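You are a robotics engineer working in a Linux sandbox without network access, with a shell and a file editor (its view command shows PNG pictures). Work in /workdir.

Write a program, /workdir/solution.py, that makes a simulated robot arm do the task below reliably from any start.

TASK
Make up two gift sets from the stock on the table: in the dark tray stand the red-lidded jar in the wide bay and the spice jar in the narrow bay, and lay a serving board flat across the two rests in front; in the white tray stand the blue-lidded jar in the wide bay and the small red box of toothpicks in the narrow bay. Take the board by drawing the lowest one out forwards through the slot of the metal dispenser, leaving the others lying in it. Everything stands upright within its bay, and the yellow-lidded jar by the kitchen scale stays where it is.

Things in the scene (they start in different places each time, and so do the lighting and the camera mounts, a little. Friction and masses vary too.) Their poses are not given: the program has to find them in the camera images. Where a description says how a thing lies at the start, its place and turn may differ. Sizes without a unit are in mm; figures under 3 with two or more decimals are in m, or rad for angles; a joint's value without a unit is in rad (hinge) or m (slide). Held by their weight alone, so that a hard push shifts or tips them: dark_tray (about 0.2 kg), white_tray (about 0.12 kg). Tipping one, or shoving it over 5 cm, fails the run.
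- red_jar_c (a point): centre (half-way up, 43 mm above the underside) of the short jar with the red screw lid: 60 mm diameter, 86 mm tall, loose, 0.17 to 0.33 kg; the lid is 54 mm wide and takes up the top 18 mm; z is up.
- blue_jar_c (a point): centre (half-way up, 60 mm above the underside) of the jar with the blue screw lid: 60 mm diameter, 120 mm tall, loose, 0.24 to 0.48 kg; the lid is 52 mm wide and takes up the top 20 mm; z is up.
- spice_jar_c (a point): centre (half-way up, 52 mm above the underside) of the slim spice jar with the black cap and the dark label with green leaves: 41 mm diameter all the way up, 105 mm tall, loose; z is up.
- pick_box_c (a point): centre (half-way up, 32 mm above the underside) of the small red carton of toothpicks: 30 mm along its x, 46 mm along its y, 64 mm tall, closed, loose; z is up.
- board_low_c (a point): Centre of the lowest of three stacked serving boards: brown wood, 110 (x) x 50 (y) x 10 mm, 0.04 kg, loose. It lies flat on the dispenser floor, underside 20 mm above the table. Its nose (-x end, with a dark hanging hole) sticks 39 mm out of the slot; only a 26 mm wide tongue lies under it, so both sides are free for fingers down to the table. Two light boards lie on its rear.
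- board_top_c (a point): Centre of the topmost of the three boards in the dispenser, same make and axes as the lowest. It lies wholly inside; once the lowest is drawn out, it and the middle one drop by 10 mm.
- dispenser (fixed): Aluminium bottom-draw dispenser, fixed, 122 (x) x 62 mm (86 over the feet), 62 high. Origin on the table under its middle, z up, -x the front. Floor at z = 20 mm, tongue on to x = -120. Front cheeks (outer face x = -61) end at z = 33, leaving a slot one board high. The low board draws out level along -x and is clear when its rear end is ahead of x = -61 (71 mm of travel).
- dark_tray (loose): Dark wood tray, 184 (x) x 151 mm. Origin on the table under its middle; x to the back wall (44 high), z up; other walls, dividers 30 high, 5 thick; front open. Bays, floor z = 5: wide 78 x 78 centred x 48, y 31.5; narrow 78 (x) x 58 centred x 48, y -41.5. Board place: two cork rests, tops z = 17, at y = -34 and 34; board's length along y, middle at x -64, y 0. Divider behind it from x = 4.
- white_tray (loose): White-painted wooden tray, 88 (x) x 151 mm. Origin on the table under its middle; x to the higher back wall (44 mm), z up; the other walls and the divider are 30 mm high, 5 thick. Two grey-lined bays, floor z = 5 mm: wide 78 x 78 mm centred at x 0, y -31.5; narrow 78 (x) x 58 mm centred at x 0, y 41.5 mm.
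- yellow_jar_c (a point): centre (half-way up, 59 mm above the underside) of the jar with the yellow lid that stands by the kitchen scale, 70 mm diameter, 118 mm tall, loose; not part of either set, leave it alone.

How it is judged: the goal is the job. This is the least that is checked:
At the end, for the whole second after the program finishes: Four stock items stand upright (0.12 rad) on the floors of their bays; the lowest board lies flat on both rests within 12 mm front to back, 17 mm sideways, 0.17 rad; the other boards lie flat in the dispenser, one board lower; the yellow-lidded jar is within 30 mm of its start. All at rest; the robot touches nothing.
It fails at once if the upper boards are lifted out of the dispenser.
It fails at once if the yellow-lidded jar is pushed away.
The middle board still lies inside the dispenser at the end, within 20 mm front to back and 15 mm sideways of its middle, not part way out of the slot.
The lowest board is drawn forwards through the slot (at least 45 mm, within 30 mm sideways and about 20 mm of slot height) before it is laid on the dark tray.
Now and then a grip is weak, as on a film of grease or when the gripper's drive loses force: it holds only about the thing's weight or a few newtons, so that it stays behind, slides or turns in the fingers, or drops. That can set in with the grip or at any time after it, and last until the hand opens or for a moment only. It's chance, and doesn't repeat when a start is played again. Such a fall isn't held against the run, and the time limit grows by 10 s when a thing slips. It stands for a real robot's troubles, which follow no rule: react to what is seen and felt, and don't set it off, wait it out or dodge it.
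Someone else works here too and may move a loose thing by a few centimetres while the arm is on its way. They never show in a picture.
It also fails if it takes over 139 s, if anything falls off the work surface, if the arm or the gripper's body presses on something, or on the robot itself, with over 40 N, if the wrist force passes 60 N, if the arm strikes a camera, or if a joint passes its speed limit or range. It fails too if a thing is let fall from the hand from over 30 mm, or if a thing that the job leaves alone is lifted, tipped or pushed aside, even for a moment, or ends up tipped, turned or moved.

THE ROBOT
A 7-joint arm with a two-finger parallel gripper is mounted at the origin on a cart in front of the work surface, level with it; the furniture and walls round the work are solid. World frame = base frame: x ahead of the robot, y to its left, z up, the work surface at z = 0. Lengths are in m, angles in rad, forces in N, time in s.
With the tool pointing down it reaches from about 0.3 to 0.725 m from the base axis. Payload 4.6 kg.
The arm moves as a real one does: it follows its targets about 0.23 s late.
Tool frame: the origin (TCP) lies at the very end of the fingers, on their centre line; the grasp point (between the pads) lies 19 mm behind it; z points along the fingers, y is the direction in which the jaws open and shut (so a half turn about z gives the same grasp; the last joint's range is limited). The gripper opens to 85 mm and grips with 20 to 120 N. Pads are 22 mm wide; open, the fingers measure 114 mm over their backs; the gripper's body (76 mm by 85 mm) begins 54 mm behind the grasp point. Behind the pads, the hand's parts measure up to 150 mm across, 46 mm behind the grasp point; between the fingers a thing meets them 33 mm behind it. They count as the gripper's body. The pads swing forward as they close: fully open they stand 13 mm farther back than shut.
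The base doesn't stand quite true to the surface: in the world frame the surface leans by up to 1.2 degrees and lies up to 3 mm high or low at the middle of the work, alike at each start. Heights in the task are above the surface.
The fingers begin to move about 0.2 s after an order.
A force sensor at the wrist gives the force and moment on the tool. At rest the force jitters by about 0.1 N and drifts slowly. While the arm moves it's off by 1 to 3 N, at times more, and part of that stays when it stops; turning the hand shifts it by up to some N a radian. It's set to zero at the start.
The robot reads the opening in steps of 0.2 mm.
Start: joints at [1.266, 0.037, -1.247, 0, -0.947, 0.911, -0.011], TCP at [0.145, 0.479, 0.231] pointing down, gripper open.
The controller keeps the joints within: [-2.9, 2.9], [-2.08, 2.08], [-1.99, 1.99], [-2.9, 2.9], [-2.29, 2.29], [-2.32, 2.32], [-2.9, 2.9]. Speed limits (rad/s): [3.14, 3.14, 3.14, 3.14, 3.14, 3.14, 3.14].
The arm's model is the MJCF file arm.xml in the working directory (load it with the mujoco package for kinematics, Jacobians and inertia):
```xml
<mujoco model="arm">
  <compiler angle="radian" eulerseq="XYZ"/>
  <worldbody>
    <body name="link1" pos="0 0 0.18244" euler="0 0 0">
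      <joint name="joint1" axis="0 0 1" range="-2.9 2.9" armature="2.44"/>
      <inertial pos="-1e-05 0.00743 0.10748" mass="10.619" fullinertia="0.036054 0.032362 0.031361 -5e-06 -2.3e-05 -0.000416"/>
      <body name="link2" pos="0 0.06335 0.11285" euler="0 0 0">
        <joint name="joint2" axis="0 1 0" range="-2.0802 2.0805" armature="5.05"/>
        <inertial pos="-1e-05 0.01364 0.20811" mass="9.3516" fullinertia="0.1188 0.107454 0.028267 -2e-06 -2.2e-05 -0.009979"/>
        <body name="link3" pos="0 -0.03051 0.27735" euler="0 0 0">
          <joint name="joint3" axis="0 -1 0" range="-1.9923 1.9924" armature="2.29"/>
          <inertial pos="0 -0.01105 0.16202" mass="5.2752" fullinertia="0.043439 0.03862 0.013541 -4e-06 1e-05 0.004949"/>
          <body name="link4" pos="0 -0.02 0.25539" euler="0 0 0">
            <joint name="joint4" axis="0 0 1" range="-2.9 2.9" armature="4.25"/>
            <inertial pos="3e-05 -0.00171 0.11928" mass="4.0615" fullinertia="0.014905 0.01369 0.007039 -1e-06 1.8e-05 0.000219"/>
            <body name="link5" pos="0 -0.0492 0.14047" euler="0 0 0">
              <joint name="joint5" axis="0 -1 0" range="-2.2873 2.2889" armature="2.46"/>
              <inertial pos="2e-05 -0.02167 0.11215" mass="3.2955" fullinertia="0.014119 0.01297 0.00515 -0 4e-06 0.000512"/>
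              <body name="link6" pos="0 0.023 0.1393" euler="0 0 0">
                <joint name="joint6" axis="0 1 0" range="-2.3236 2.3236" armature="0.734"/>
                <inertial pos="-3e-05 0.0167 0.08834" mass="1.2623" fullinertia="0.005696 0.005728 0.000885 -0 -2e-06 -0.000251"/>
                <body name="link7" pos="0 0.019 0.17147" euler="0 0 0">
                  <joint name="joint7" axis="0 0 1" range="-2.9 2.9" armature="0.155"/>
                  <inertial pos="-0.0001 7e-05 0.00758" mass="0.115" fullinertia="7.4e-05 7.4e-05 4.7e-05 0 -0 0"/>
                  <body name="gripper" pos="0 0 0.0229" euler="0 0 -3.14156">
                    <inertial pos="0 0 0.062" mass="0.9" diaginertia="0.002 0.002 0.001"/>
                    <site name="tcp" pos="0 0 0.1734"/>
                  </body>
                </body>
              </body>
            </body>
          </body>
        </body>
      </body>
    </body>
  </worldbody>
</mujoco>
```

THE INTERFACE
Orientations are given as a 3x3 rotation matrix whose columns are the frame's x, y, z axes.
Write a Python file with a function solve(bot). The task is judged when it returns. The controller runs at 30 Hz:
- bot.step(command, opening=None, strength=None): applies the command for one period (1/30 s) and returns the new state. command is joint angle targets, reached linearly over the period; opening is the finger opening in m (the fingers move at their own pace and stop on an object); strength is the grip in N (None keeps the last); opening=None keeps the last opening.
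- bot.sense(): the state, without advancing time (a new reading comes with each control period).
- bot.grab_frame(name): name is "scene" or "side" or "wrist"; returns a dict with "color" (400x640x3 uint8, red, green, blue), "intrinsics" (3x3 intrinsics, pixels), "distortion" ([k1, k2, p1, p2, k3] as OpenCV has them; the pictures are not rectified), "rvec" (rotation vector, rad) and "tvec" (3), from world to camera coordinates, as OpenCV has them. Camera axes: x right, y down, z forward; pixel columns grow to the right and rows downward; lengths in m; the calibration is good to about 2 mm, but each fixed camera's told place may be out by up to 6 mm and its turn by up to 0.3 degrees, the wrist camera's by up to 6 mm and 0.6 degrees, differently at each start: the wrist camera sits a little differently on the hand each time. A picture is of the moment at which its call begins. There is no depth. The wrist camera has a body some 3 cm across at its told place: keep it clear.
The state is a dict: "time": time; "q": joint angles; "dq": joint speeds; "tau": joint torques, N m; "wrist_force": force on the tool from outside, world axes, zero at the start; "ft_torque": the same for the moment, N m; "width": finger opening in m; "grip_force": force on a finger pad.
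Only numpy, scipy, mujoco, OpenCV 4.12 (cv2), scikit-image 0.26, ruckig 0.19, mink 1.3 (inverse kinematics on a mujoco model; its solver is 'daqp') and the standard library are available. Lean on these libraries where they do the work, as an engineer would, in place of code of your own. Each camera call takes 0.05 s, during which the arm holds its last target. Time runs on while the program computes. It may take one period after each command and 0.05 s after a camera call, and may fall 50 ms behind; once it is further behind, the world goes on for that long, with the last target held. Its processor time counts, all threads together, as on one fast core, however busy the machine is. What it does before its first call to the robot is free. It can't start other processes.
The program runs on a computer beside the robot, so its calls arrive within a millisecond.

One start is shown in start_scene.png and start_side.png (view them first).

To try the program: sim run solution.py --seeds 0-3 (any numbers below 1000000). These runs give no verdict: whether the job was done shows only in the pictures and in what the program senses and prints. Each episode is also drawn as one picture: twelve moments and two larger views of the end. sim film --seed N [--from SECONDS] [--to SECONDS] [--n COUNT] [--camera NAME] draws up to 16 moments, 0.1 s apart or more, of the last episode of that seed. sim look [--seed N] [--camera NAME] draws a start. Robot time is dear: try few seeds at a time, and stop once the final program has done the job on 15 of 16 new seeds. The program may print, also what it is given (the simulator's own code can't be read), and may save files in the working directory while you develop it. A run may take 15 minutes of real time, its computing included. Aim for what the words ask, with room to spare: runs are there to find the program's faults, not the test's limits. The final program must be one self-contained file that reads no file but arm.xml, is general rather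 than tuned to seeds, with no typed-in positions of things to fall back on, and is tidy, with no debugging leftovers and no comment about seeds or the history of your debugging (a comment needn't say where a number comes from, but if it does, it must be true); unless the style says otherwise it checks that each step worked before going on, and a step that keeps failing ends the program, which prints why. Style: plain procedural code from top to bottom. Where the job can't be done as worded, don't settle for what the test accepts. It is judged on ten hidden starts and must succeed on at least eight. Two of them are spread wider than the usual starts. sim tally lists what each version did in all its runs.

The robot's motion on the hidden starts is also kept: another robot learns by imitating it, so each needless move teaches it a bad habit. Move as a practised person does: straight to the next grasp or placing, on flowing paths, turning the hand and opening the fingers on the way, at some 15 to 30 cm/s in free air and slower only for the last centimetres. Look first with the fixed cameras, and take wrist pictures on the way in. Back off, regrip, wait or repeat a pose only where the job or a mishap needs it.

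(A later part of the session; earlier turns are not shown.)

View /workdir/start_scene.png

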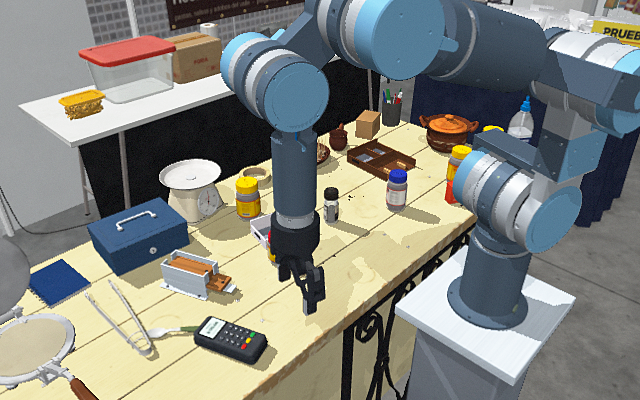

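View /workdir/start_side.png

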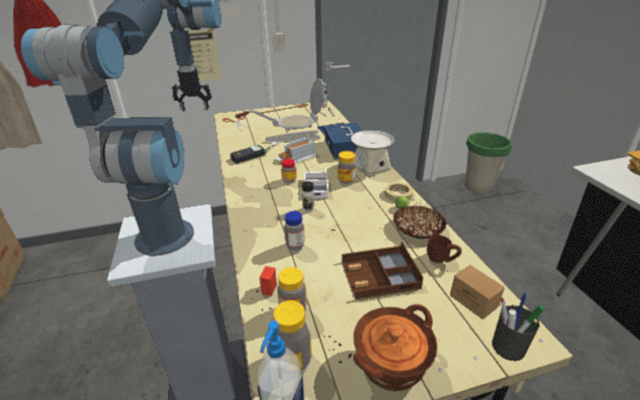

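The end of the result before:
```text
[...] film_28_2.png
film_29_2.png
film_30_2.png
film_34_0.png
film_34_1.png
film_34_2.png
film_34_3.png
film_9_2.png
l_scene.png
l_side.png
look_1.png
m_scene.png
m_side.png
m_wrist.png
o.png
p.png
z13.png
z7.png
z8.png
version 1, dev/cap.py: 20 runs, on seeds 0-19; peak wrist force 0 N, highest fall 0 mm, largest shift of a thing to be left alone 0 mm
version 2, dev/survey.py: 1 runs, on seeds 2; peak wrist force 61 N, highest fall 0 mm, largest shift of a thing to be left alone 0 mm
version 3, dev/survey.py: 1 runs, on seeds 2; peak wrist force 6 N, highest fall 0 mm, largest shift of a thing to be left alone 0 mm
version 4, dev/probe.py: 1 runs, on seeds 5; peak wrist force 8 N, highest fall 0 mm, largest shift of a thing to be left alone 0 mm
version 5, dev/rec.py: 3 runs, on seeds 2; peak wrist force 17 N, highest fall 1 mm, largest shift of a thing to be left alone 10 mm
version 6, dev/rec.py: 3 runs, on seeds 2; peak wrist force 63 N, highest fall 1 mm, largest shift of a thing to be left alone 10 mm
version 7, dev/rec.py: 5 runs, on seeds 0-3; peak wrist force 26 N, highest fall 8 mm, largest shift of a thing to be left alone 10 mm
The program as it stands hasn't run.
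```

```bash
cd /workdir && cat -n solution.py | sed -n 560,1200p
```

```text
   560	        local = apply(np.linalg.inv(pose), cells)[:, :2]
   561	        cells = cells[((local < low[:2] - margin) | (local > high[:2] + margin)).any(1)]
   562	    poses = [flat_pose(*middle, yaw) for yaw in yaws.get(name, [0.0])]
   563	    turns = (-0.15, 0, 0.15) if name in yaws else (0,)
   564	    return max((search_near(name, pose, views, step, step / 3, turns)
   565	                for _, pose in search(name, poses, cells - middle, views, 3)),
   566	               key=lambda match: match[0])
   567	
   568	
   569	def postures(name):
   570	    """Ways in which a fallen thing may lie or lean, each with its lowest point at z = 0."""
   571	    if name == "board":
   572	        angles = grid(np.arange(0, 6.2, 0.39), (0.3,), (0,)).tolist()
   573	        angles += grid(np.arange(0, 3.1, 0.26), (0,), (0,)).tolist()
   574	    else:
   575	        rolls = (0, np.pi / 2) if name == "pick_box" else (0,)
   576	        angles = grid(np.arange(0, 6.2, 0.524), (0.45, 1.0, np.pi / 2), rolls).tolist()
   577	        angles += grid(np.arange(0, 3, 0.52) if name == "pick_box" else (0,), (0,), (0,)).tolist()
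   578	    for turn in Rotation.from_euler("ZYZ", angles):
   579	        pose = pose_of(rotvec=turn.as_rotvec())
   580	        pose[:2, 3] = -pose[:2, 2] * SIZE[name][2] / 2
   581	        pose[2, 3] = -underside(name, pose)
   582	        yield pose
   583	
   584	
   585	def underside(name, pose):
   586	    return apply(pose, SKIN[name])[:, 2].min()
   587	
   588	
   589	def find_fallen(name, views, others, near):
   590	    """The best match for a thing in any posture, on the table or on a tray, as (score, pose)."""
   591	    cells = table_cells(0.015, 0.8)
   592	    cells = cells[np.linalg.norm(cells[:, :2] - near[:2], axis=1) < 0.3] - (*near[:2], 0)
   593	    poses = [flat_pose(*near[:2]) @ pose for pose in postures(name)]
   594	    matches = []
   595	    for _, rough in search(name, poses[::2] + poses[-1:], cells, views, 2):
   596	        centre = middle_of(name, rough) - (*near[:2], 0)
   597	        span = np.arange(-0.024, 0.025, 0.008)
   598	        shifts = grid(span + centre[0], span + centre[1], (0, 0.015, 0.03))
   599	        ranked = sorted((search(name, [pose], shifts, views)[0] for pose in poses),
   600	                        key=lambda match: -match[0])
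   601	        for _, pose in ranked[:4]:
   602	            for reaches in ((20, 14), (10, 7, 4)):
   603	                pose, support, _ = fit(name, pose, views, others, ANY_WAY, reaches=reaches)
   604	            score = colour_scores(name, pose, np.zeros((1, 3)), views)[0]
   605	            matches.append((score * (0.5 + support), pose))
   606	    return max(matches, key=lambda match: match[0])
   607	
   608	
   609	# ---------------------------------------------------------------- keeping track
   610	
   611	robot = {}  # the bot, its last state, the planned motion and the wrist camera's correction
   612	poses = {}  # where each thing is believed to be
   613	seen = {}  # when each thing was last confirmed by the wrist camera, and where the TCP then was
   614	riders = {}  # things that move with another: the board in its dispenser, placed things in trays
   615	held = {}  # the thing in the hand: name, pose in the tool frame, opening, how far it has slipped
   616	
   617	GOOD_FIT = 0.6
   618	
   619	
   620	def now():
   621	    return robot["state"]["time"]
   622	
   623	
   624	def look(camera):
   625	    """A picture with the robot blanked out. The first wrist pictures also calibrate its mount."""
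   626	    state = robot["bot"].sense()
   627	    view = make_view(robot["bot"].grab_frame(camera), state)
   628	    if camera == "wrist":
   629	        if state["width"] > OPEN - MM and len(robot["mounts"]) < 7:
   630	            mount, support = fit_mount(view)
   631	            if support > 0.8:
   632	                robot["mounts"].append([*mount[:3, 3], *cv2.Rodrigues(mount[:3, :3])[0].ravel()])
   633	                robot["mount"] = pose_of(*np.median(robot["mounts"], 0).reshape(2, 3))
   634	        set_camera(view, view["camera"] @ robot["mount"])
   635	    hide_robot(view, state, camera != "wrist")
   636	    return view
   637	
   638	
   639	def set_pose(name, pose):
   640	    for rider, carrier in riders.items():
   641	        if carrier == name and rider in poses:
   642	            poses[rider] = pose @ np.linalg.inv(poses[name]) @ poses[rider]
   643	    poses[name] = pose
   644	
   645	
   646	def survey(wrist_views=(), again=None):
   647	    """Find, with the fixed cameras, each thing that the wrist camera has not confirmed."""
   648	    views = [look("scene"), look("side")]
   649	    for view, first in zip(views, robot.setdefault("first_views", views)):
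   650	        view["codes"] = np.where(view["codes"] == UNSEEN, first["codes"], view["codes"])
   651	    views = [dict(view, codes=view["codes"].copy()) for view in (*views, *wrist_views)]
   652	    known = {name: poses[name] for name in poses if name in seen and name != again}
   653	    for name, view in itertools.product(known, views):
   654	        explain(name, known[name], view)
   655	    for name in PARTS:
   656	        if name in known or name == "board":
   657	            continue
   658	        score, pose = find_standing(name, views, known, poses[name][:2, 3] if name in seen else None)
   659	        if score < 0.5 and name.startswith("yellow"):
   660	            poses.pop(name, None)
   661	            continue
   662	        set_pose(name, pose)
   663	        known[name] = pose
   664	        for view in views:
   665	            explain(name, pose, view)
   666	    poses.setdefault("board", poses["dispenser"] @ BOARD_IN_SLOT)
   667	
   668	
   669	def share_in_sight(name, view):
   670	    points = apply(poses[name], SKIN[name])
   671	    return np.mean(codes_at(view, project(view, points)) != UNSEEN)
   672	
   673	
   674	def in_slot():
   675	    return riders.get("board") == "dispenser"
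   676	
   677	
   678	def support_height(name, point):
   679	    """The height of what a thing rests on there: the table, a tray's floor or the two rests."""
   680	    for tray in TRAYS:
   681	        x, y, _ = apply(np.linalg.inv(poses[tray]), point)
   682	        if abs(x) < SIZE[tray][0] / 2 and abs(y) < SIZE[tray][1] / 2:
   683	            return 0.017 if name == "board" and tray == "dark_tray" and x < -0.03 else 0.005
   684	    return 0.0
   685	
   686	
   687	def settle(name, pose):
   688	    """The pose squared up and put on its support, or None if the thing rests in no such way."""
   689	    up = np.abs(pose[2, :3]).argmax()
   690	    upright = up == 2
   691	    normal = pose[:3, up] * np.sign(pose[2, up])
   692	    if name in JARS and not upright:
   693	        normal = unit(np.array([0, 0, 1]) - pose[2, 2] * pose[:3, 2])
   694	    if normal[2] < np.cos(0.12):
   695	        return None
   696	    centre = middle_of(name, pose)
   697	    level = pose_of(centre, np.cross(normal, (0, 0, 1))) @ pose_of(-centre) @ pose
   698	    if upright:
   699	        level = flat_pose(*level[:3, 3], heading(level[:, 0]))
   700	    gap = support_height(name, centre) - underside(name, level)
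   701	    return pose_of((0, 0, gap)) @ level if abs(gap) < 0.008 else None
   702	
   703	
   704	def fit_in_slot(view):
   705	    """The board's fit when it can only have slid along the slot, as fit() returns it."""
   706	    dispenser = poses["dispenser"]
   707	    start = dispenser @ BOARD_IN_SLOT
   708	    shifts = np.arange(-0.08, 0.03, 0.004)[:, None] * dispenser[:3, 0]
   709	    guesses = [poses["board"], *(pose_of(shift) @ start for shift in shifts[::3])]
   710	    best = None
   711	    for guess in guesses:
   712	        if best is None or best[1] < 0.85:
   713	            other = fit("board", guess, [view], poses, IN_SLOT, dispenser)
   714	            if best is None or other[1] > best[1]:
   715	                best = other
   716	    return best
   717	
   718	
   719	def track(name, view, search_around):
   720	    """Refit a thing to a wrist picture, looking around for it if it is not where it was."""
   721	    spread = ANY_WAY if name in robot["leaning"] else ON_TABLE
   722	    if riders.get(name) == "dispenser":
   723	        pose, support, doubt = fit_in_slot(view)
   724	    else:
   725	        pose, support, doubt = fit(name, poses[name], [view], poses, spread)
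   726	        if support < 0.75 and search_around:
   727	            turns = (0,) if PARTS[name][0]["round"] else (-0.3, -0.15, 0, 0.15, 0.3)
   728	            moved = search_near(name, poses[name], [view], 0.056, 0.007, turns)[1]
   729	            second = fit(name, moved, [view], poses, spread)
   730	            if second[1] > support + 0.05:
   731	                pose, support, doubt = second
   732	    if support > GOOD_FIT and doubt[:2].max() < (1.5 * MM if spread is ON_TABLE else 5 * MM):
   733	        set_pose(name, pose)
   734	        seen[name] = (now(), view["tool"][:3, 3])
   735	
   736	
   737	def track_held(view):
   738	    """Refit the held thing, which can slide between the pads and turn about the jaws' axis."""
   739	    name, tool = held["name"], view["tool"]
   740	    expected = tool @ held["pose"]
   741	    pads = tool @ pose_of((0, 0, -0.012))
   742	    spread, guesses = IN_SLOT, [expected, poses[name]]
   743	    if name != "board" or not in_slot():
   744	        slips = [pose_of((0, 0, -drop)) for drop in (0.008, 0.016)]
   745	        slips += [pads @ pose_of(rotvec=(0, angle, 0)) @ np.linalg.inv(pads)
   746	                  for angle in (-0.6, -0.25, 0.25)]
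   747	        spread, guesses = IN_HAND, guesses + [slip @ expected for slip in slips]
   748	    poses[name] = expected
   749	    unmoved = fit(name, expected, [view], poses, np.minimum(spread, 0.0002), pads, (4,))[1]
   750	    if unmoved > 0.75:
   751	        return
   752	    pose, support = expected, 0.0
   753	    for guess in guesses:
   754	        if support < 0.8:
   755	            other = fit(name, guess, [view], poses, spread, pads)
   756	            if other[1] > support + 0.05 and other[0][2, 3] < expected[2, 3] + 2 * MM:
   757	                pose, support, _ = other
   758	    shift = np.linalg.norm(apply(pose, SKIN[name]) - apply(expected, SKIN[name]), axis=1).mean()
   759	    if support > max(0.55, unmoved + 0.15) and shift > 2.5 * MM:
   760	        held.update(pose=np.linalg.inv(tool) @ pose, slip=held["slip"] + shift)
   761	        poses[name] = pose
   762	
   763	
   764	def watch(targets):
   765	    """Take a wrist picture and update the held thing, the targets and all else in sight."""
   766	    view = look("wrist")
   767	    if held:
   768	        track_held(view)
   769	    for name in list(poses):
   770	        if name == held.get("name") or name not in targets and (
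   771	                name in riders or name == "dispenser" and name in seen):
   772	            continue
   773	        share = share_in_sight(name, view)
   774	        if share > (0.3 if name in targets else 0.6):
   775	            track(name, view, name in targets or share > 0.8)
   776	
   777	
   778	# ---------------------------------------------------------------- clearance
   779	
   780	def obstacles(skip):
   781	    points = np.concatenate([apply(pose, SKIN[name]) for name, pose in poses.items()
   782	                             if name not in skip])
   783	    return points[points[:, 2] > 0.012]
   784	
   785	
   786	def column_gaps(hands, columns, points):
   787	    """For each hand pose, column and point: the level gap between the column and the point, and
   788	    how far the column's lower end is above the point."""
   789	    ends, radii = columns
   790	    ends = np.array([apply(hand_matrix(hand), ends) for hand in hands])
   791	    ends[..., 2] -= radii * np.abs(np.sin(hands[:, 4:]))
   792	    low, high = ends.min((0, 1))[:2] - 0.09, ends.max((0, 1))[:2] + 0.09
   793	    points = points[((points[:, :2] > low) & (points[:, :2] < high)).all(1)]
   794	    dx, dy, dz = (np.float32(ends[..., i, None]) - np.float32(points[:, i]) for i in range(3))
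   795	    return np.sqrt(dx * dx + dy * dy) - np.float32(radii)[:, None], dz
   796	
   797	
   798	def safe_heights(hands, opening):
   799	    """The TCP heights at which the hand and its load pass over everything near these poses."""
   800	    ends, radii = hand_columns(opening)
   801	    if held:
   802	        size = SIZE[held["name"]]
   803	        spare = (size[:2] - size[:2].min()) / 2
   804	        load = np.unique(grid((-1, 0, 1), (-1, 0, 1), (0, 1)) * (*spare, size[2]), axis=0)
   805	        ends = np.r_[ends, apply(held["pose"], load)]
   806	        radii = np.r_[radii, [size[:2].min() * 0.6] * len(load)]
   807	    gap, above = column_gaps(hands, (ends, radii), obstacles([held.get("name")]))
   808	    climb = 0.014 - above - 4 * np.maximum(gap - 0.012, 0)
   809	    over_things = hands[:, 2] + climb.max((1, 2), initial=-1)
   810	    lowest = np.array([apply(hand_matrix(hand), ends)[:, 2].min() for hand in hands])
   811	    return np.maximum(over_things, hands[:, 2] - lowest + (0.025 if held else 0.04))
   812	
   813	
   814	def choose(hands, near, opening, name, extra=0.0):
   815	    """The hand pose with the best mix of room around it and little turning, and its cost."""
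   816	    hands = np.array(hands)
   817	    azimuth = np.arctan2(hands[:, 1], hands[:, 0])
   818	    hands[:, 3] = azimuth + wrap(hands[:, 3] - azimuth)
   819	    gap, above = column_gaps(hands, hand_columns(opening), obstacles([name]))
   820	    room = np.where(above < 0.005, gap, 1).min((1, 2), initial=1)
   821	    twist = np.abs(hands[:, 3] - azimuth)
   822	    turn = np.abs(hands[:, 3] - robot["motion"][0, 3]) + 0.7 * np.abs(hands[:, 3] - near[3])
   823	    cost = (turn / 1.7 + 0.3 * twist + 20 * np.maximum(twist - 2.3, 0) + extra
   824	            + 60 * np.maximum(0.02 - room, 0) + 400 * np.maximum(0.005 - room, 0))
   825	    for i in np.flatnonzero(np.abs(hands[:, 4]) > 0.2):
   826	        cost[i] += 0 if reachable(hands[i]) else 30
   827	    return hands[cost.argmin()], cost.min()
   828	
   829	
   830	# ---------------------------------------------------------------- moving
   831	
   832	IK = mink.Configuration(ARM)
   833	IK_TOOL = mink.FrameTask("tcp", "site", position_cost=1.0, orientation_cost=0.5, lm_damping=1e-4)
   834	IK_POSTURE = mink.PostureTask(ARM, 0.002 * np.array([0, 1, 1, 3, 1, 1, 0]))
   835	IK_LIMITS = [mink.ConfigurationLimit(ARM, min_distance_from_limits=0.08)]
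   836	LEAD = 0.12  # the targets run this far ahead of the plan, to make up for part of the arm's lag
   837	FLAT, UP = [0, 1, 3, 4], [2]
   838	SPEED = np.array([0.28, 0.28, 0.22, 1.5, 0.9])
   839	ACCELERATION = np.array([0.7, 0.7, 0.9, 3.5, 2.0])
   840	JERK = np.array([5.0, 5.0, 7.0, 25.0, 12.0])
   841	LANDING_BRAKE = 0.4  # a load is lowered with this gentle deceleration
< truncated lines 283-344 >
... min(robot["bot"].sense()["time"] - robot["clock"], 0.07) + PERIOD
   904	    robot["motion"][:, FLAT] = flat.at_time(elapsed)
   905	    robot["motion"][:, UP] = up.at_time(elapsed)
   906	    change = solve_joints(robot["motion"][0] + lead * robot["motion"][1], robot["q"]) - robot["q"]
   907	    robot["q"] = robot["q"] + change * min(1, 2.8 * elapsed / (np.abs(change).max() + 1e-9))
   908	    robot["state"] = robot["bot"].step(robot["q"], robot["opening"], robot["strength"])
   909	    robot["clock"] = now()
   910	    if push() < 6:
   911	        robot["free_force"] += 0.02 * (robot["state"]["wrist_force"] - robot["free_force"])
   912	
   913	
   914	def wait(seconds, until=lambda: False):
   915	    """Finish the move under way, or brake if it was broken off, for at most this long."""
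   916	    end = now() + seconds
   917	    while now() < end and not until():
   918	        advance(plan(FLAT, robot["goal"], SPEED), plan(UP, robot["goal"], SPEED))
   919	
   920	
   921	def push():
   922	    return np.linalg.norm(robot["state"]["wrist_force"] - robot["free_force"])
   923	
   924	
   925	def dropped():
   926	    state = robot["state"]
   927	    return bool(held) and state["width"] < held["width"] - 2 * MM and state["grip_force"] < 1
   928	
   929	
   930	def slipping():
   931	    return bool(held) and (held["slip"] > SLIP or robot["state"]["grip_force"] < 0.5 * GRIP)
   932	
   933	
   934	def halt():
   935	    """Stop at once, pulling back a little against a downward motion."""
   936	    sinking = min(robot["motion"][1, 2], 0)
   937	    hold_still()
   938	    robot["motion"][0, 2] -= 0.06 * sinking
   939	    wait(PERIOD)
   940	
   941	
   942	def travel(aim, targets=(), opening=None, direct=0.0, mind_slips=True):
   943	    """Move to the goal aim(previous goal): up, over what is in the way and down, in one flowing
   944	    path, or straight at the speed given as direct. Wrist pictures renew the goal, and the hand
   945	    goes down only once they have confirmed the targets from nearby. Returns what went wrong."""
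   946	    goal = aim(robot["motion"][0])
   947	    span = np.abs(goal - robot["motion"][0])[:2] + 1e-6
   948	    speed = SPEED.copy()
   949	    speed[:2] = (direct or SPEED[0]) * span.max() / np.hypot(*span)
   950	    robot["goal"] = None
   951	    start = now()
   952	    next_picture, hovering, force_limit = start + 0.25, 0, np.inf
   953	    crossing = descending = False
   954	    while now() < start + 12:
   955	        hand, velocity, _ = robot["motion"].copy()
   956	        distance = np.linalg.norm((goal - hand)[:2])
   957	        way = np.linspace(hand, goal, 2 + int(distance / 0.03 + abs(goal[3] - hand[3]) / 0.3))
   958	        needed = safe_heights(way, max(robot["state"]["width"], opening or 0))
   959	        gate = max(needed[-1], goal[2])
   960	
   961	        # Cross over once the climb under way will clear everything in time.
   962	        climb = 0.15 * max(velocity[2], 0) + np.linspace(0, 0.45 * distance, len(way))
   963	        clear = (hand[2] + climb + (0.012 if crossing else 0) >= needed).all()
   964	        above_goal = distance < 0.008 and np.abs(goal - hand)[3:].max() < 0.1
   965	        crossing = direct or clear or above_goal
   966	        flat = plan(FLAT, goal if crossing else None, speed)
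   967	        if crossing and opening:
   968	            robot["opening"] = opening
   969	
   970	        # Go down once the hand will be in line with the goal when it passes the gate.
   971	        to_gate = max(hand[2] - gate, 0) / SPEED[2] + 0.08
   972	        miss = np.abs(np.array(flat.at_time(to_gate)[0]) - goal[FLAT])
   973	        aligned = (miss < np.array([0.004, 0.004, 0.06, 0.06]) * (2 if descending else 1)).all()
   974	        confirmed = all(name in seen and seen[name][0] > start
   975	                        and np.linalg.norm(seen[name][1][:2] - goal[:2]) < 0.12 for name in targets)
   976	        descending = direct or aligned and confirmed
   977	        height = goal.copy()
   978	        if not descending:
   979	            funnel = gate + 0.015 + 0.4 * distance
   980	            height[2] = max(needed.max() + 0.003, min(funnel, max(gate + 0.04, hand[2])))
   981	        up = plan(UP, height, speed)
   982	        if descending and max(up.duration, flat.duration) < (0.06 if held else 0.18):
   983	            robot["goal"] = goal
   984	            advance(flat, up)
   985	            return None
   986	
   987	        worth_a_look = not descending or hand[2] > (goal[2] + 0.015 if held else gate - 0.01)
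   988	        picture_due = now() >= next_picture and (worth_a_look or direct)
   989	        force_limit = min(force_limit, max(12, push() + 8))
   990	        advance(flat, up, LEAD + 0.025 * bool(picture_due))
   991	        if push() > force_limit:
   992	            halt()
   993	            landed = held and descending and velocity[2] < 0 and hand[2] < goal[2] + 0.012
   994	            return None if landed else "the hand met something"
   995	        if dropped():
   996	            if velocity[2] < 0:
   997	                halt()
   998	            return "it slipped out of the fingers"
   999	        if picture_due:
  1000	            next_picture = now() + PICTURE_INTERVAL
  1001	            watch(targets)
  1002	            goal = aim(goal)
  1003	            hovering += aligned and not confirmed
  1004	            if hovering > 3:
  1005	                return "the wrist camera does not find the " + " and the ".join(targets)
  1006	        if mind_slips and slipping() and (direct or not descending):
  1007	            held["slip"] = np.inf
  1008	            return "the grip is failing"
  1009	    return "the hand did not arrive"
  1010	
  1011	
  1012	def rise(height):
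  1013	    """Go straight up to at least this height, levelling the hand once it is clear."""
  1014	    goal = robot["motion"][0].copy()
  1015	    goal[:2] += 0.2 * robot["motion"][1, :2]
  1016	    goal[2], goal[4] = max(goal[2], height), 0
  1017	    robot["goal"] = goal
  1018	    while True:
  1019	        clear = robot["motion"][0, 2] > goal[2] - 0.05
  1020	        flat, up = plan(FLAT, goal if clear else None, SPEED), plan(UP, goal, SPEED)
  1021	        advance(flat, up)
  1022	        if clear and max(flat.duration, up.duration) < PERIOD:
  1023	            return
  1024	
  1025	
  1026	# ---------------------------------------------------------------- grasping and placing
  1027	
  1028	GRASP_DEPTH = {"red_jar": 0.022, "blue_jar": 0.024, "spice_jar": 0.028, "pick_box": 0.019}
  1029	GRIP = 26.0
  1030	SET_DOWN_GAP = 1.0 * MM
  1031	
  1032	
  1033	def width_across(name, yaw):
  1034	    """The thing's size between jaws at this yaw."""
  1035	    if name in JARS:
  1036	        return 2 * PARTS[name][0]["half"][0]
  1037	    return SIZE[name][np.abs((np.sin(yaw), -np.cos(yaw)) @ poses[name][:2, :3]).argmax()]
  1038	
  1039	
  1040	def grasp_opening(name):
  1041	    return 0.07 if name in ("pick_box", "spice_jar") else OPEN
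  1042	
  1043	
  1044	def grasps(name):
  1045	    """The hand poses from which the thing can be taken as it lies."""
  1046	    pose, height = poses[name], SIZE[name][2]
  1047	    if name == "board":
  1048	        axis = pose[:3, 0]
  1049	        if in_slot():
  1050	            tip = apply(pose, np.array([-0.042, 0, -0.005]))
  1051	            return [(*tip[:2], tip[2] - setback(0.05), heading(poses["dispenser"][:, 0]), 0)]
  1052	        tip = apply(pose, np.array([0, 0, 0.002]))
  1053	        return [(*tip[:2], tip[2] - setback(0.05), heading(side * axis), -side * np.arcsin(axis[2]))
  1054	                for side in (-1, 1)]
  1055	    if lean(pose) < 0.2:
  1056	        tip = apply(pose, np.array([0, 0, height - GRASP_DEPTH[name]]))
  1057	        yaws = (np.arange(24) * np.pi / 12 if name in JARS
  1058	                else heading(pose[:, 0]) + np.arange(4) * np.pi / 2)
  1059	        return [(*tip[:2], tip[2] - setback(width_across(name, yaw)), yaw, 0) for yaw in yaws]
  1060	    # A fallen thing is taken by its top with the hand half-way between it and the vertical.
  1061	    axis, slant = pose[:3, 2], lean(pose) / 2
  1062	    along = np.array([*-np.sin(slant) * unit(axis[:2]), -np.cos(slant)])
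  1063	    tip = apply(pose, np.array([0, 0, height - 0.014])) + 0.019 * along
  1064	    tip -= along * max(0.012 - tip[2], 0) / np.cos(slant)
  1065	    return [(*tip, heading(side * axis), side * slant) for side in (-1, 1)]
  1066	
  1067	
  1068	def best_grasp(name, near):
  1069	    return choose(grasps(name), near, grasp_opening(name), name)
  1070	
  1071	
  1072	def release_opening():
  1073	    return min(held["width"] + 0.022, OPEN)
  1074	
  1075	
  1076	def best_setting(place, near, any_yaw=False):
  1077	    """The hand pose that stands the held thing upright just above the place."""
  1078	    name, in_hand = held["name"], held["pose"]
  1079	    tilt = -np.arctan2(in_hand[0, 2], -in_hand[2, 2])
  1080	    upright = hand_matrix((0, 0, 0, 0, tilt)) @ in_hand
  1081	    if name in JARS or any_yaw:
  1082	        yaws, extra = near[3] + np.arange(24) * np.pi / 12, 0.0
  1083	    else:
  1084	        quarters = np.arange(0, 4, 2 if name == "board" else 1)
  1085	        yaws = heading(place[:, 0]) - heading(upright[:, 0]) + quarters * np.pi / 2
  1086	        extra = 3.0 * (quarters % 2)  # the carton fits its bay crosswise too, but more tightly
  1087	    target = place[:3, 3] + (0, 0, SET_DOWN_GAP)
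  1088	    hands = [(*target - apply(flat_pose(0, 0, 0, yaw), upright[:3, 3]), yaw, tilt) for yaw in yaws]
  1089	    return choose(hands, near, release_opening(), name, extra)[0]
  1090	
  1091	
  1092	def place_of(name):
  1093	    tray, place = PLACES[name]
  1094	    return poses[tray] @ place
  1095	
  1096	
  1097	def is_in_place(name):
  1098	    x, y, z = apply(np.linalg.inv(poses[PLACES[name][0]]), poses[name][:3, 3]) - PLACES[name][1][:3, 3]
  1099	    if name == "board":
  1100	        turn = np.abs(poses[name][:3, 0] @ place_of(name)[:3, 1])
  1101	        return abs(x) < 0.008 and abs(y) < 0.012 and abs(z) < 0.008 and turn < 0.1 and lean(poses[name]) < 0.12
  1102	    return max(abs(x), abs(y)) < 0.018 and abs(z) < 0.012 and lean(poses[name]) < 0.15
  1103	
  1104	
  1105	def close_on(name):
  1106	    """Grip the thing. Returns what went wrong, if anything."""
  1107	    expected = width_across(name, robot["goal"][3])
  1108	    robot.update(opening=expected - 0.01, strength=GRIP)
  1109	    ordered = now()
  1110	    wait(0.2)
  1111	    if "surveyed_twice" not in robot:
  1112	        # The arm now stands elsewhere, so the fixed cameras see what it hid at first.
  1113	        robot["surveyed_twice"] = True
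  1114	        survey()
  1115	    wait(ordered + 0.8 - now(), lambda: robot["state"]["grip_force"] > 0.6 * GRIP)
  1116	    width = robot["state"]["width"]
  1117	    if abs(width - expected) > 0.008:
  1118	        return "the fingers did not close on it"
  1119	    if robot["state"]["grip_force"] < 0.6 * GRIP:
  1120	        return "the grip is weak"
  1121	    if lean(poses[name]) > 0.2:
  1122	        robot["strength"] = 3 * GRIP
  1123	    in_hand = np.linalg.inv(tool_pose(robot["state"]["q"])) @ poses[name]
  1124	    if name not in JARS:
  1125	        # The pads turn a flat-sided thing square to themselves.
  1126	        side = in_hand[:3, np.abs(in_hand[1, :3]).argmax()]
  1127	        in_hand[:3, :3] = pose_of(rotvec=np.cross(side, (0, np.sign(side[1]), 0)))[:3, :3] @ in_hand[:3, :3]
  1128	    in_hand[1, 3] = 0
  1129	    held.update(name=name, pose=in_hand, width=width, slip=0.0)
  1130	    return None
  1131	
  1132	
  1133	def let_go():
  1134	    name, width = held["name"], robot["state"]["width"]
  1135	    poses[name] = tool_pose(robot["state"]["q"]) @ held["pose"]
  1136	    robot["opening"] = release_opening()
  1137	    held.clear()
  1138	    wait(0.8, lambda: robot["state"]["width"] > min(width + 0.008, OPEN - MM))
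  1139	
  1140	
  1141	def draw_board():
  1142	    """Pull the board level out of the slot until its rear end is clear of the cheeks."""
  1143	    dispenser = poses["dispenser"]
  1144	    height = robot["motion"][0, 2] + 0.5 * MM
  1145	
  1146	    def aim(goal):
  1147	        middle = apply(np.linalg.inv(dispenser) @ hand_matrix(goal), held["pose"][:3, 3])
  1148	        shift = dispenser[:3, :3] @ (-0.128 - middle[0], -middle[1], 0)
  1149	        return np.array([*goal[:2] + shift[:2], height, *goal[3:]])
  1150	
  1151	    trouble = travel(aim, direct=0.13)
  1152	    if not trouble:
  1153	        del riders["board"]
  1154	    return trouble
  1155	
  1156	
  1157	def pick(name):
  1158	    """Take hold of a thing and get it free. Returns what went wrong, if anything."""
  1159	    from_slot = name == "board" and in_slot()
  1160	    targets = ("dispenser", name) if from_slot else (name,)
  1161	    return (travel(lambda near: best_grasp(name, near)[0], targets, grasp_opening(name))
  1162	            or close_on(name) or (draw_board() if from_slot else None))
  1163	
  1164	
  1165	def place(name):
  1166	    """Carry the held thing to its place and leave it there. Returns what went wrong, if anything."""
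  1167	    tray = PLACES[name][0]
  1168	    trouble = travel(lambda near: best_setting(place_of(name), near), (tray,))
  1169	    if trouble:
  1170	        return trouble
  1171	    let_go()
  1172	    pose, support, _ = fit(name, poses[name], [look("wrist")], poses, ANY_WAY)
  1173	    if support < 0.4:
  1174	        return "it is not seen in its place"
  1175	    poses[name] = pose
  1176	    if not is_in_place(name):
  1177	        return "it does not stand in its place"
  1178	    riders[name] = tray
  1179	    return None
  1180	
  1181	
  1182	def next_thing():
  1183	    """The board first; then the item that starts the shortest round and is easy to get at."""
  1184	    left = [name for name in PLACES if riders.get(name) not in TRAYS]
  1185	    if not left or "board" in left:
  1186	        return left[0] if left else None
  1187	    hand = robot["motion"][0]
  1188	    carry = {name: np.linspace(poses[name][:2, 3], place_of(name)[:2, 3], 20) for name in left}
  1189	    effort = {name: 0.15 * best_grasp(name, hand)[1] for name in left}
  1190	    before = {}
  1191	    for first, later in itertools.permutations(left, 2):
  1192	        in_the_way = np.linalg.norm(carry[first] - carry[later][0], axis=1).min() < 0.075
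  1193	        cramps = PLACES[first][0] == PLACES[later][0] and SIZE[first][2] > SIZE[later][2]
  1194	        before[first, later] = 2 * SIZE[later][2] * in_the_way + 0.08 * cramps
  1195	
  1196	    def cost(order):
  1197	        stops = [hand[:2]] + [stop for name in order for stop in carry[name][[0, -1]]]
  1198	        return (np.linalg.norm(np.diff(stops, axis=0), axis=1).sum() + effort[order[0]]
  1199	                + sum(before[pair] for pair in itertools.combinations(order, 2)))
  1200
```

```bash
cd /workdir && cat -n solution.py | sed -n '840,905p;1200,1400p'; cat dev/plot.py dev/tr.py; nproc
```

View /workdir/start_scene.png

```text
   840	JERK = np.array([5.0, 5.0, 7.0, 25.0, 12.0])
   841	LANDING_BRAKE = 0.4  # a load is lowered with this gentle deceleration
   842	PICTURE_INTERVAL = 0.3
   843	SLIP = 8 * MM  # a held thing that has shifted by more is put down and gripped afresh
   844	
   845	
   846	def solve_joints(hand, q, rounds=3):
   847	    IK.update(q)
   848	    IK_TOOL.set_target(mink.SE3.from_matrix(hand_matrix(hand)))
   849	    for _ in range(rounds):
   850	        step = mink.solve_ik(IK, [IK_TOOL, IK_POSTURE], 1.0, "daqp", 1e-6, limits=IK_LIMITS)
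   851	        IK.integrate_inplace(step * min(1, 0.4 / (np.abs(step).max() + 1e-9)), 1.0)
   852	    return IK.q.copy()
   853	
   854	
   855	def reachable(hand):
   856	    """Whether the arm can hold this tilted pose, and the same 8 cm higher."""
   857	    q = IK_POSTURE.target_q.copy()
   858	    q[0] = heading(hand)
   859	    q[6] = q[0] - hand[3]
   860	    for pose in (hand + (0, 0, 0.08, 0, 0), hand):
   861	        q = solve_joints(pose, q, 10)
   862	        if np.abs(tool_pose(q) - hand_matrix(pose)).max() > 2 * MM:
   863	            return False
   864	    return True
   865	
   866	
   867	def hold_still():
   868	    """Drop the planned motion and take the hand's present pose as the plan."""
   869	    tool = tool_pose(robot["state"]["q"])
   870	    yaw = heading(tool[:, 1]) + np.pi / 2
   871	    azimuth = heading(tool[:, 3])
   872	    tilt = np.arctan2(-tool[:2, 2] @ (np.cos(yaw), np.sin(yaw)), -tool[2, 2])
   873	    robot["motion"] = np.zeros((3, 5))
   874	    robot["motion"][0] = *tool[:3, 3], azimuth + wrap(yaw - azimuth), tilt
   875	    robot.update(clock=now(), goal=None)
   876	
   877	
   878	def plan(axes, goal, speed):
   879	    """A smooth trajectory of these axes from the planned motion to the goal, or to a stop."""
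   880	    task = ruckig.InputParameter(len(axes))
   881	    motion = np.where(np.abs(robot["motion"]) < 1e-7, 0, robot["motion"])[:, axes]
   882	    task.current_position, task.current_velocity, task.current_acceleration = motion
   883	    task.max_velocity, task.max_acceleration, task.max_jerk = (
   884	        speed[axes], ACCELERATION[axes], JERK[axes])
   885	    task.synchronization = ruckig.Synchronization.Phase
   886	    if goal is None:
   887	        task.control_interface = ruckig.ControlInterface.Velocity
   888	    else:
   889	        task.target_position = np.where(np.abs(goal[axes] - motion[0]) < 1e-7, motion[0], goal[axes])
   890	        if held and axes == UP and goal[2] < motion[0, 0] - 1.3 * motion[1, 0] ** 2:
   891	            task.min_acceleration, task.max_acceleration = -ACCELERATION[UP], [LANDING_BRAKE]
   892	    trajectory = ruckig.Trajectory(len(axes))
   893	    try:
   894	        ruckig.Ruckig(len(axes)).calculate(task, trajectory)
   895	    except ruckig.RuckigError:
   896	        task.synchronization = ruckig.Synchronization.No
   897	        ruckig.Ruckig(len(axes)).calculate(task, trajectory)
   898	    return trajectory
   899	
   900	
   901	def advance(flat, up, lead=LEAD):
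   902	    """Follow the two trajectories for one period, plus the time spent since the last."""
   903	    elapsed = min(robot["bot"].sense()["time"] - robot["clock"], 0.07) + PERIOD
   904	    robot["motion"][:, FLAT] = flat.at_time(elapsed)
   905	    robot["motion"][:, UP] = up.at_time(elapsed)
  1200	
  1201	    return min(itertools.permutations(left), key=cost)[0]
  1202	
  1203	
  1204	# ---------------------------------------------------------------- mishaps
  1205	
  1206	def put_down():
  1207	    """Stand a slipping thing on the table at once, or on the nearest free spot, and let go."""
  1208	    name = held["name"]
  1209	    hand = robot["motion"][0]
  1210	    flat = plan(FLAT, None, SPEED)
  1211	    stop = poses[name][:2, 3] + flat.at_time(flat.duration)[0][:2] - tool_pose(robot["state"]["q"])[:2, 3]
  1212	    if not (name == "board" and in_slot()):
  1213	        span = np.arange(-0.15, 0.151, 0.015)
  1214	        spots = np.r_[[stop], stop + grid(span, span)]
  1215	        room = KDTree(obstacles([name])[:, :2]).query(spots)[0] - SIZE[name][:2].max() / 2
  1216	        radius = np.linalg.norm(spots, axis=1)
  1217	        free = (room > 0.015) & (radius > 0.31) & (radius < 0.7) & (spots[:, 0] > 0.27)
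  1218	        spot = spots[(np.linalg.norm(spots - stop, axis=1) + 1.0 * ~free).argmin()]
  1219	        spot = flat_pose(*spot, 0.006 if name == "board" else 0)  # the tips reach below a board
  1220	        here = free[0] and safe_heights(hand[None], release_opening())[0] < hand[2] + 0.03
  1221	        if not here and (np.linalg.norm(place_of(name)[:2, 3] - stop)
  1222	                         < np.linalg.norm(spot[:2, 3] - stop) + 0.05):
  1223	            travel(lambda near: best_setting(place_of(name), near), mind_slips=False)
  1224	        else:
  1225	            travel(lambda near: best_setting(spot, near, any_yaw=True),
  1226	                   direct=SPEED[0] * here, mind_slips=False)
  1227	    if dropped():
  1228	        held.clear()
  1229	    else:
  1230	        let_go()
  1231	
  1232	
  1233	def found_at(name, pose):
  1234	    settled = settle(name, pose)
  1235	    robot["leaning"].discard(name)
  1236	    if settled is None:
  1237	        robot["leaning"].add(name)
  1238	    poses[name] = pose if settled is None else settled
  1239	
  1240	
  1241	def check_spot(name):
  1242	    """Whether one wrist picture shows the thing at rest about where it was last known to be."""
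  1243	    view = look("wrist")
  1244	    if name == "board" and in_slot():
  1245	        pose, support, _ = fit_in_slot(view)
  1246	    else:
  1247	        pose, support, _ = fit(name, poses[name], [view], poses, ANY_WAY)
  1248	        pose = settle(name, pose)
  1249	    if pose is None or support < 0.7:
  1250	        return False
  1251	    poses[name] = pose
  1252	    return True
  1253	
  1254	
  1255	def relocate(name):
  1256	    """Find a thing again wherever it has got to, once it has come to rest."""
  1257	    others = {other: pose for other, pose in poses.items() if other != name}
  1258	    riders.pop(name, None)
  1259	    for _ in range(4):
  1260	        views = [look(camera) for camera in ("wrist", "scene", "side")]
  1261	        for other, view in itertools.product(others, views):
  1262	            explain(other, others[other], view)
  1263	        pose = find_fallen(name, views, others, poses[name][:2, 3])[1]
  1264	        found_at(name, pose)
  1265	        view = look("wrist")
  1266	        if share_in_sight(name, view) < 0.5:
  1267	            return
  1268	        again, support, _ = fit(name, pose, [view], others, ANY_WAY)
  1269	        if support > 0.5 and np.linalg.norm(again[:3, 3] - pose[:3, 3]) < 0.01:
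  1270	            found_at(name, again)
  1271	            return
  1272	
  1273	
  1274	def recover(name):
  1275	    """Get into a state from which the thing can be tried again."""
  1276	    if dropped():
  1277	        held.clear()
  1278	    elif slipping():
  1279	        put_down()
  1280	    if held:
  1281	        rise(robot["motion"][0, 2] + 0.04)
  1282	        survey([look("wrist")], again=PLACES[name][0])
  1283	        return
  1284	    robot["opening"] = grasp_opening(name)
  1285	    wait(0.8, lambda: robot["state"]["width"] > robot["opening"] - 0.01)
  1286	    if not check_spot(name):
  1287	        rise(0.17)
  1288	        if name not in seen:
  1289	            survey([look("wrist")])
  1290	        elif not check_spot(name):
  1291	            relocate(name)
  1292	    if is_in_place(name):
  1293	        riders[name] = PLACES[name][0]
  1294	
  1295	
  1296	# ---------------------------------------------------------------- the job
  1297	
  1298	ATTEMPTS = 5
  1299	
  1300	
  1301	def solve(bot):
  1302	    state = bot.sense()
  1303	    robot.update(bot=bot, state=state, q=state["q"], opening=OPEN, strength=GRIP,
  1304	                 free_force=np.zeros(3), mount=np.eye(4), mounts=[], leaning=set())
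  1305	    riders["board"] = "dispenser"
  1306	    IK_POSTURE.set_target(state["q"])
  1307	    hold_still()
  1308	    survey()
  1309	    failures = dict.fromkeys(PLACES, 0)
  1310	    while name := held.get("name") or next_thing():
  1311	        trouble = (None if held else pick(name)) or place(name)
  1312	        if trouble:
  1313	            print(f"{now():.1f} s, {name}: {trouble}")
  1314	            failures[name] += 1
  1315	            if failures[name] == ATTEMPTS:
  1316	                print(f"Stopping: {ATTEMPTS} attempts at the {name} have failed.")
  1317	                wait(0.5)
  1318	                return
  1319	            recover(name)
  1320	    rise(robot["motion"][0, 2] + 0.07)
  1321	    print(f"Both gift sets are made up after {now():.1f} s.")
import sys
exec(open('solution.py').read());exec(open('dev/viz.py').read())
FR,LOG,EV,end=load(sys.argv[1])
t0,t1=float(sys.argv[2]),float(sys.argv[3]);L=[l for l in LOG if t0<=l[2]['time']<=t1]
t=np.array([l[2]['time'] for l in L]);T=np.array([tool_pose(l[2]['q']) for l in L]);P=T[:,:3,3]
V=np.array([(tool_pose(l[2]['q']+1e-4*l[2]['dq'])[:3,3]-p)/1e-4 for l,p in zip(L,P)])
yaw=np.unwrap([heading(x[:,0]) for x in T]);F=np.array([l[2]['wrist_force'] for l in L])
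def panel(ys,lo,hi,name):
    im=np.full((210,1800,3),255,'u1')
    for s in range(int(t[0]),int(t[-1])+1):
        x=int((s-t[0])/(t[-1]-t[0])*1800);cv2.line(im,(x,0),(x,210),(220,220,220));cv2.putText(im,str(s),(x,205),0,.4,(0,0,0))
    y0=int(200-(0-lo)/(hi-lo)*200);cv2.line(im,(0,y0),(1800,y0),(200,200,200))
    for y,c in zip(ys,((0,0,255),(0,160,0),(255,0,0),(0,0,0))):
        cv2.polylines(im,[np.int32(np.c_[(t-t[0])/(t[-1]-t[0])*1800,200-(y-lo)/(hi-lo)*200])],False,c,1,cv2.LINE_AA)
    cv2.putText(im,f'{name} [{lo},{hi}]',(5,15),0,.5,(0,0,0));return im
cv2.imwrite('pics/p.png',np.vstack([panel([P[:,2],np.array([l[2]['width'] for l in L])],0,.26,'z,width'),panel([np.hypot(V[:,0],V[:,1]),V[:,2],np.linalg.norm(V,axis=1)*np.nan_to_num(0)],-.3,.35,'vxy,vz'),panel([yaw],-3,3,'yaw'),panel([*F.T,np.array([l[2]['grip_force'] for l in L])/2],-20,25,'F, grip/2')]))
import sys
exec(open('solution.py').read());exec(open('dev/viz.py').read())
FR,LOG,EV,end=load(sys.argv[1]);t0,t1=map(float,sys.argv[2:4])
for l in LOG:
    s=l[2]
    if t0<s['time']<t1:print('%.2f'%s['time'],(tool_pose(s['q'])[:3,3]*1e3).round(1),round(l[1]*1e3),round(s['width']*1e3,1),round(s['grip_force'],1),s['wrist_force'].round(1))
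4
```

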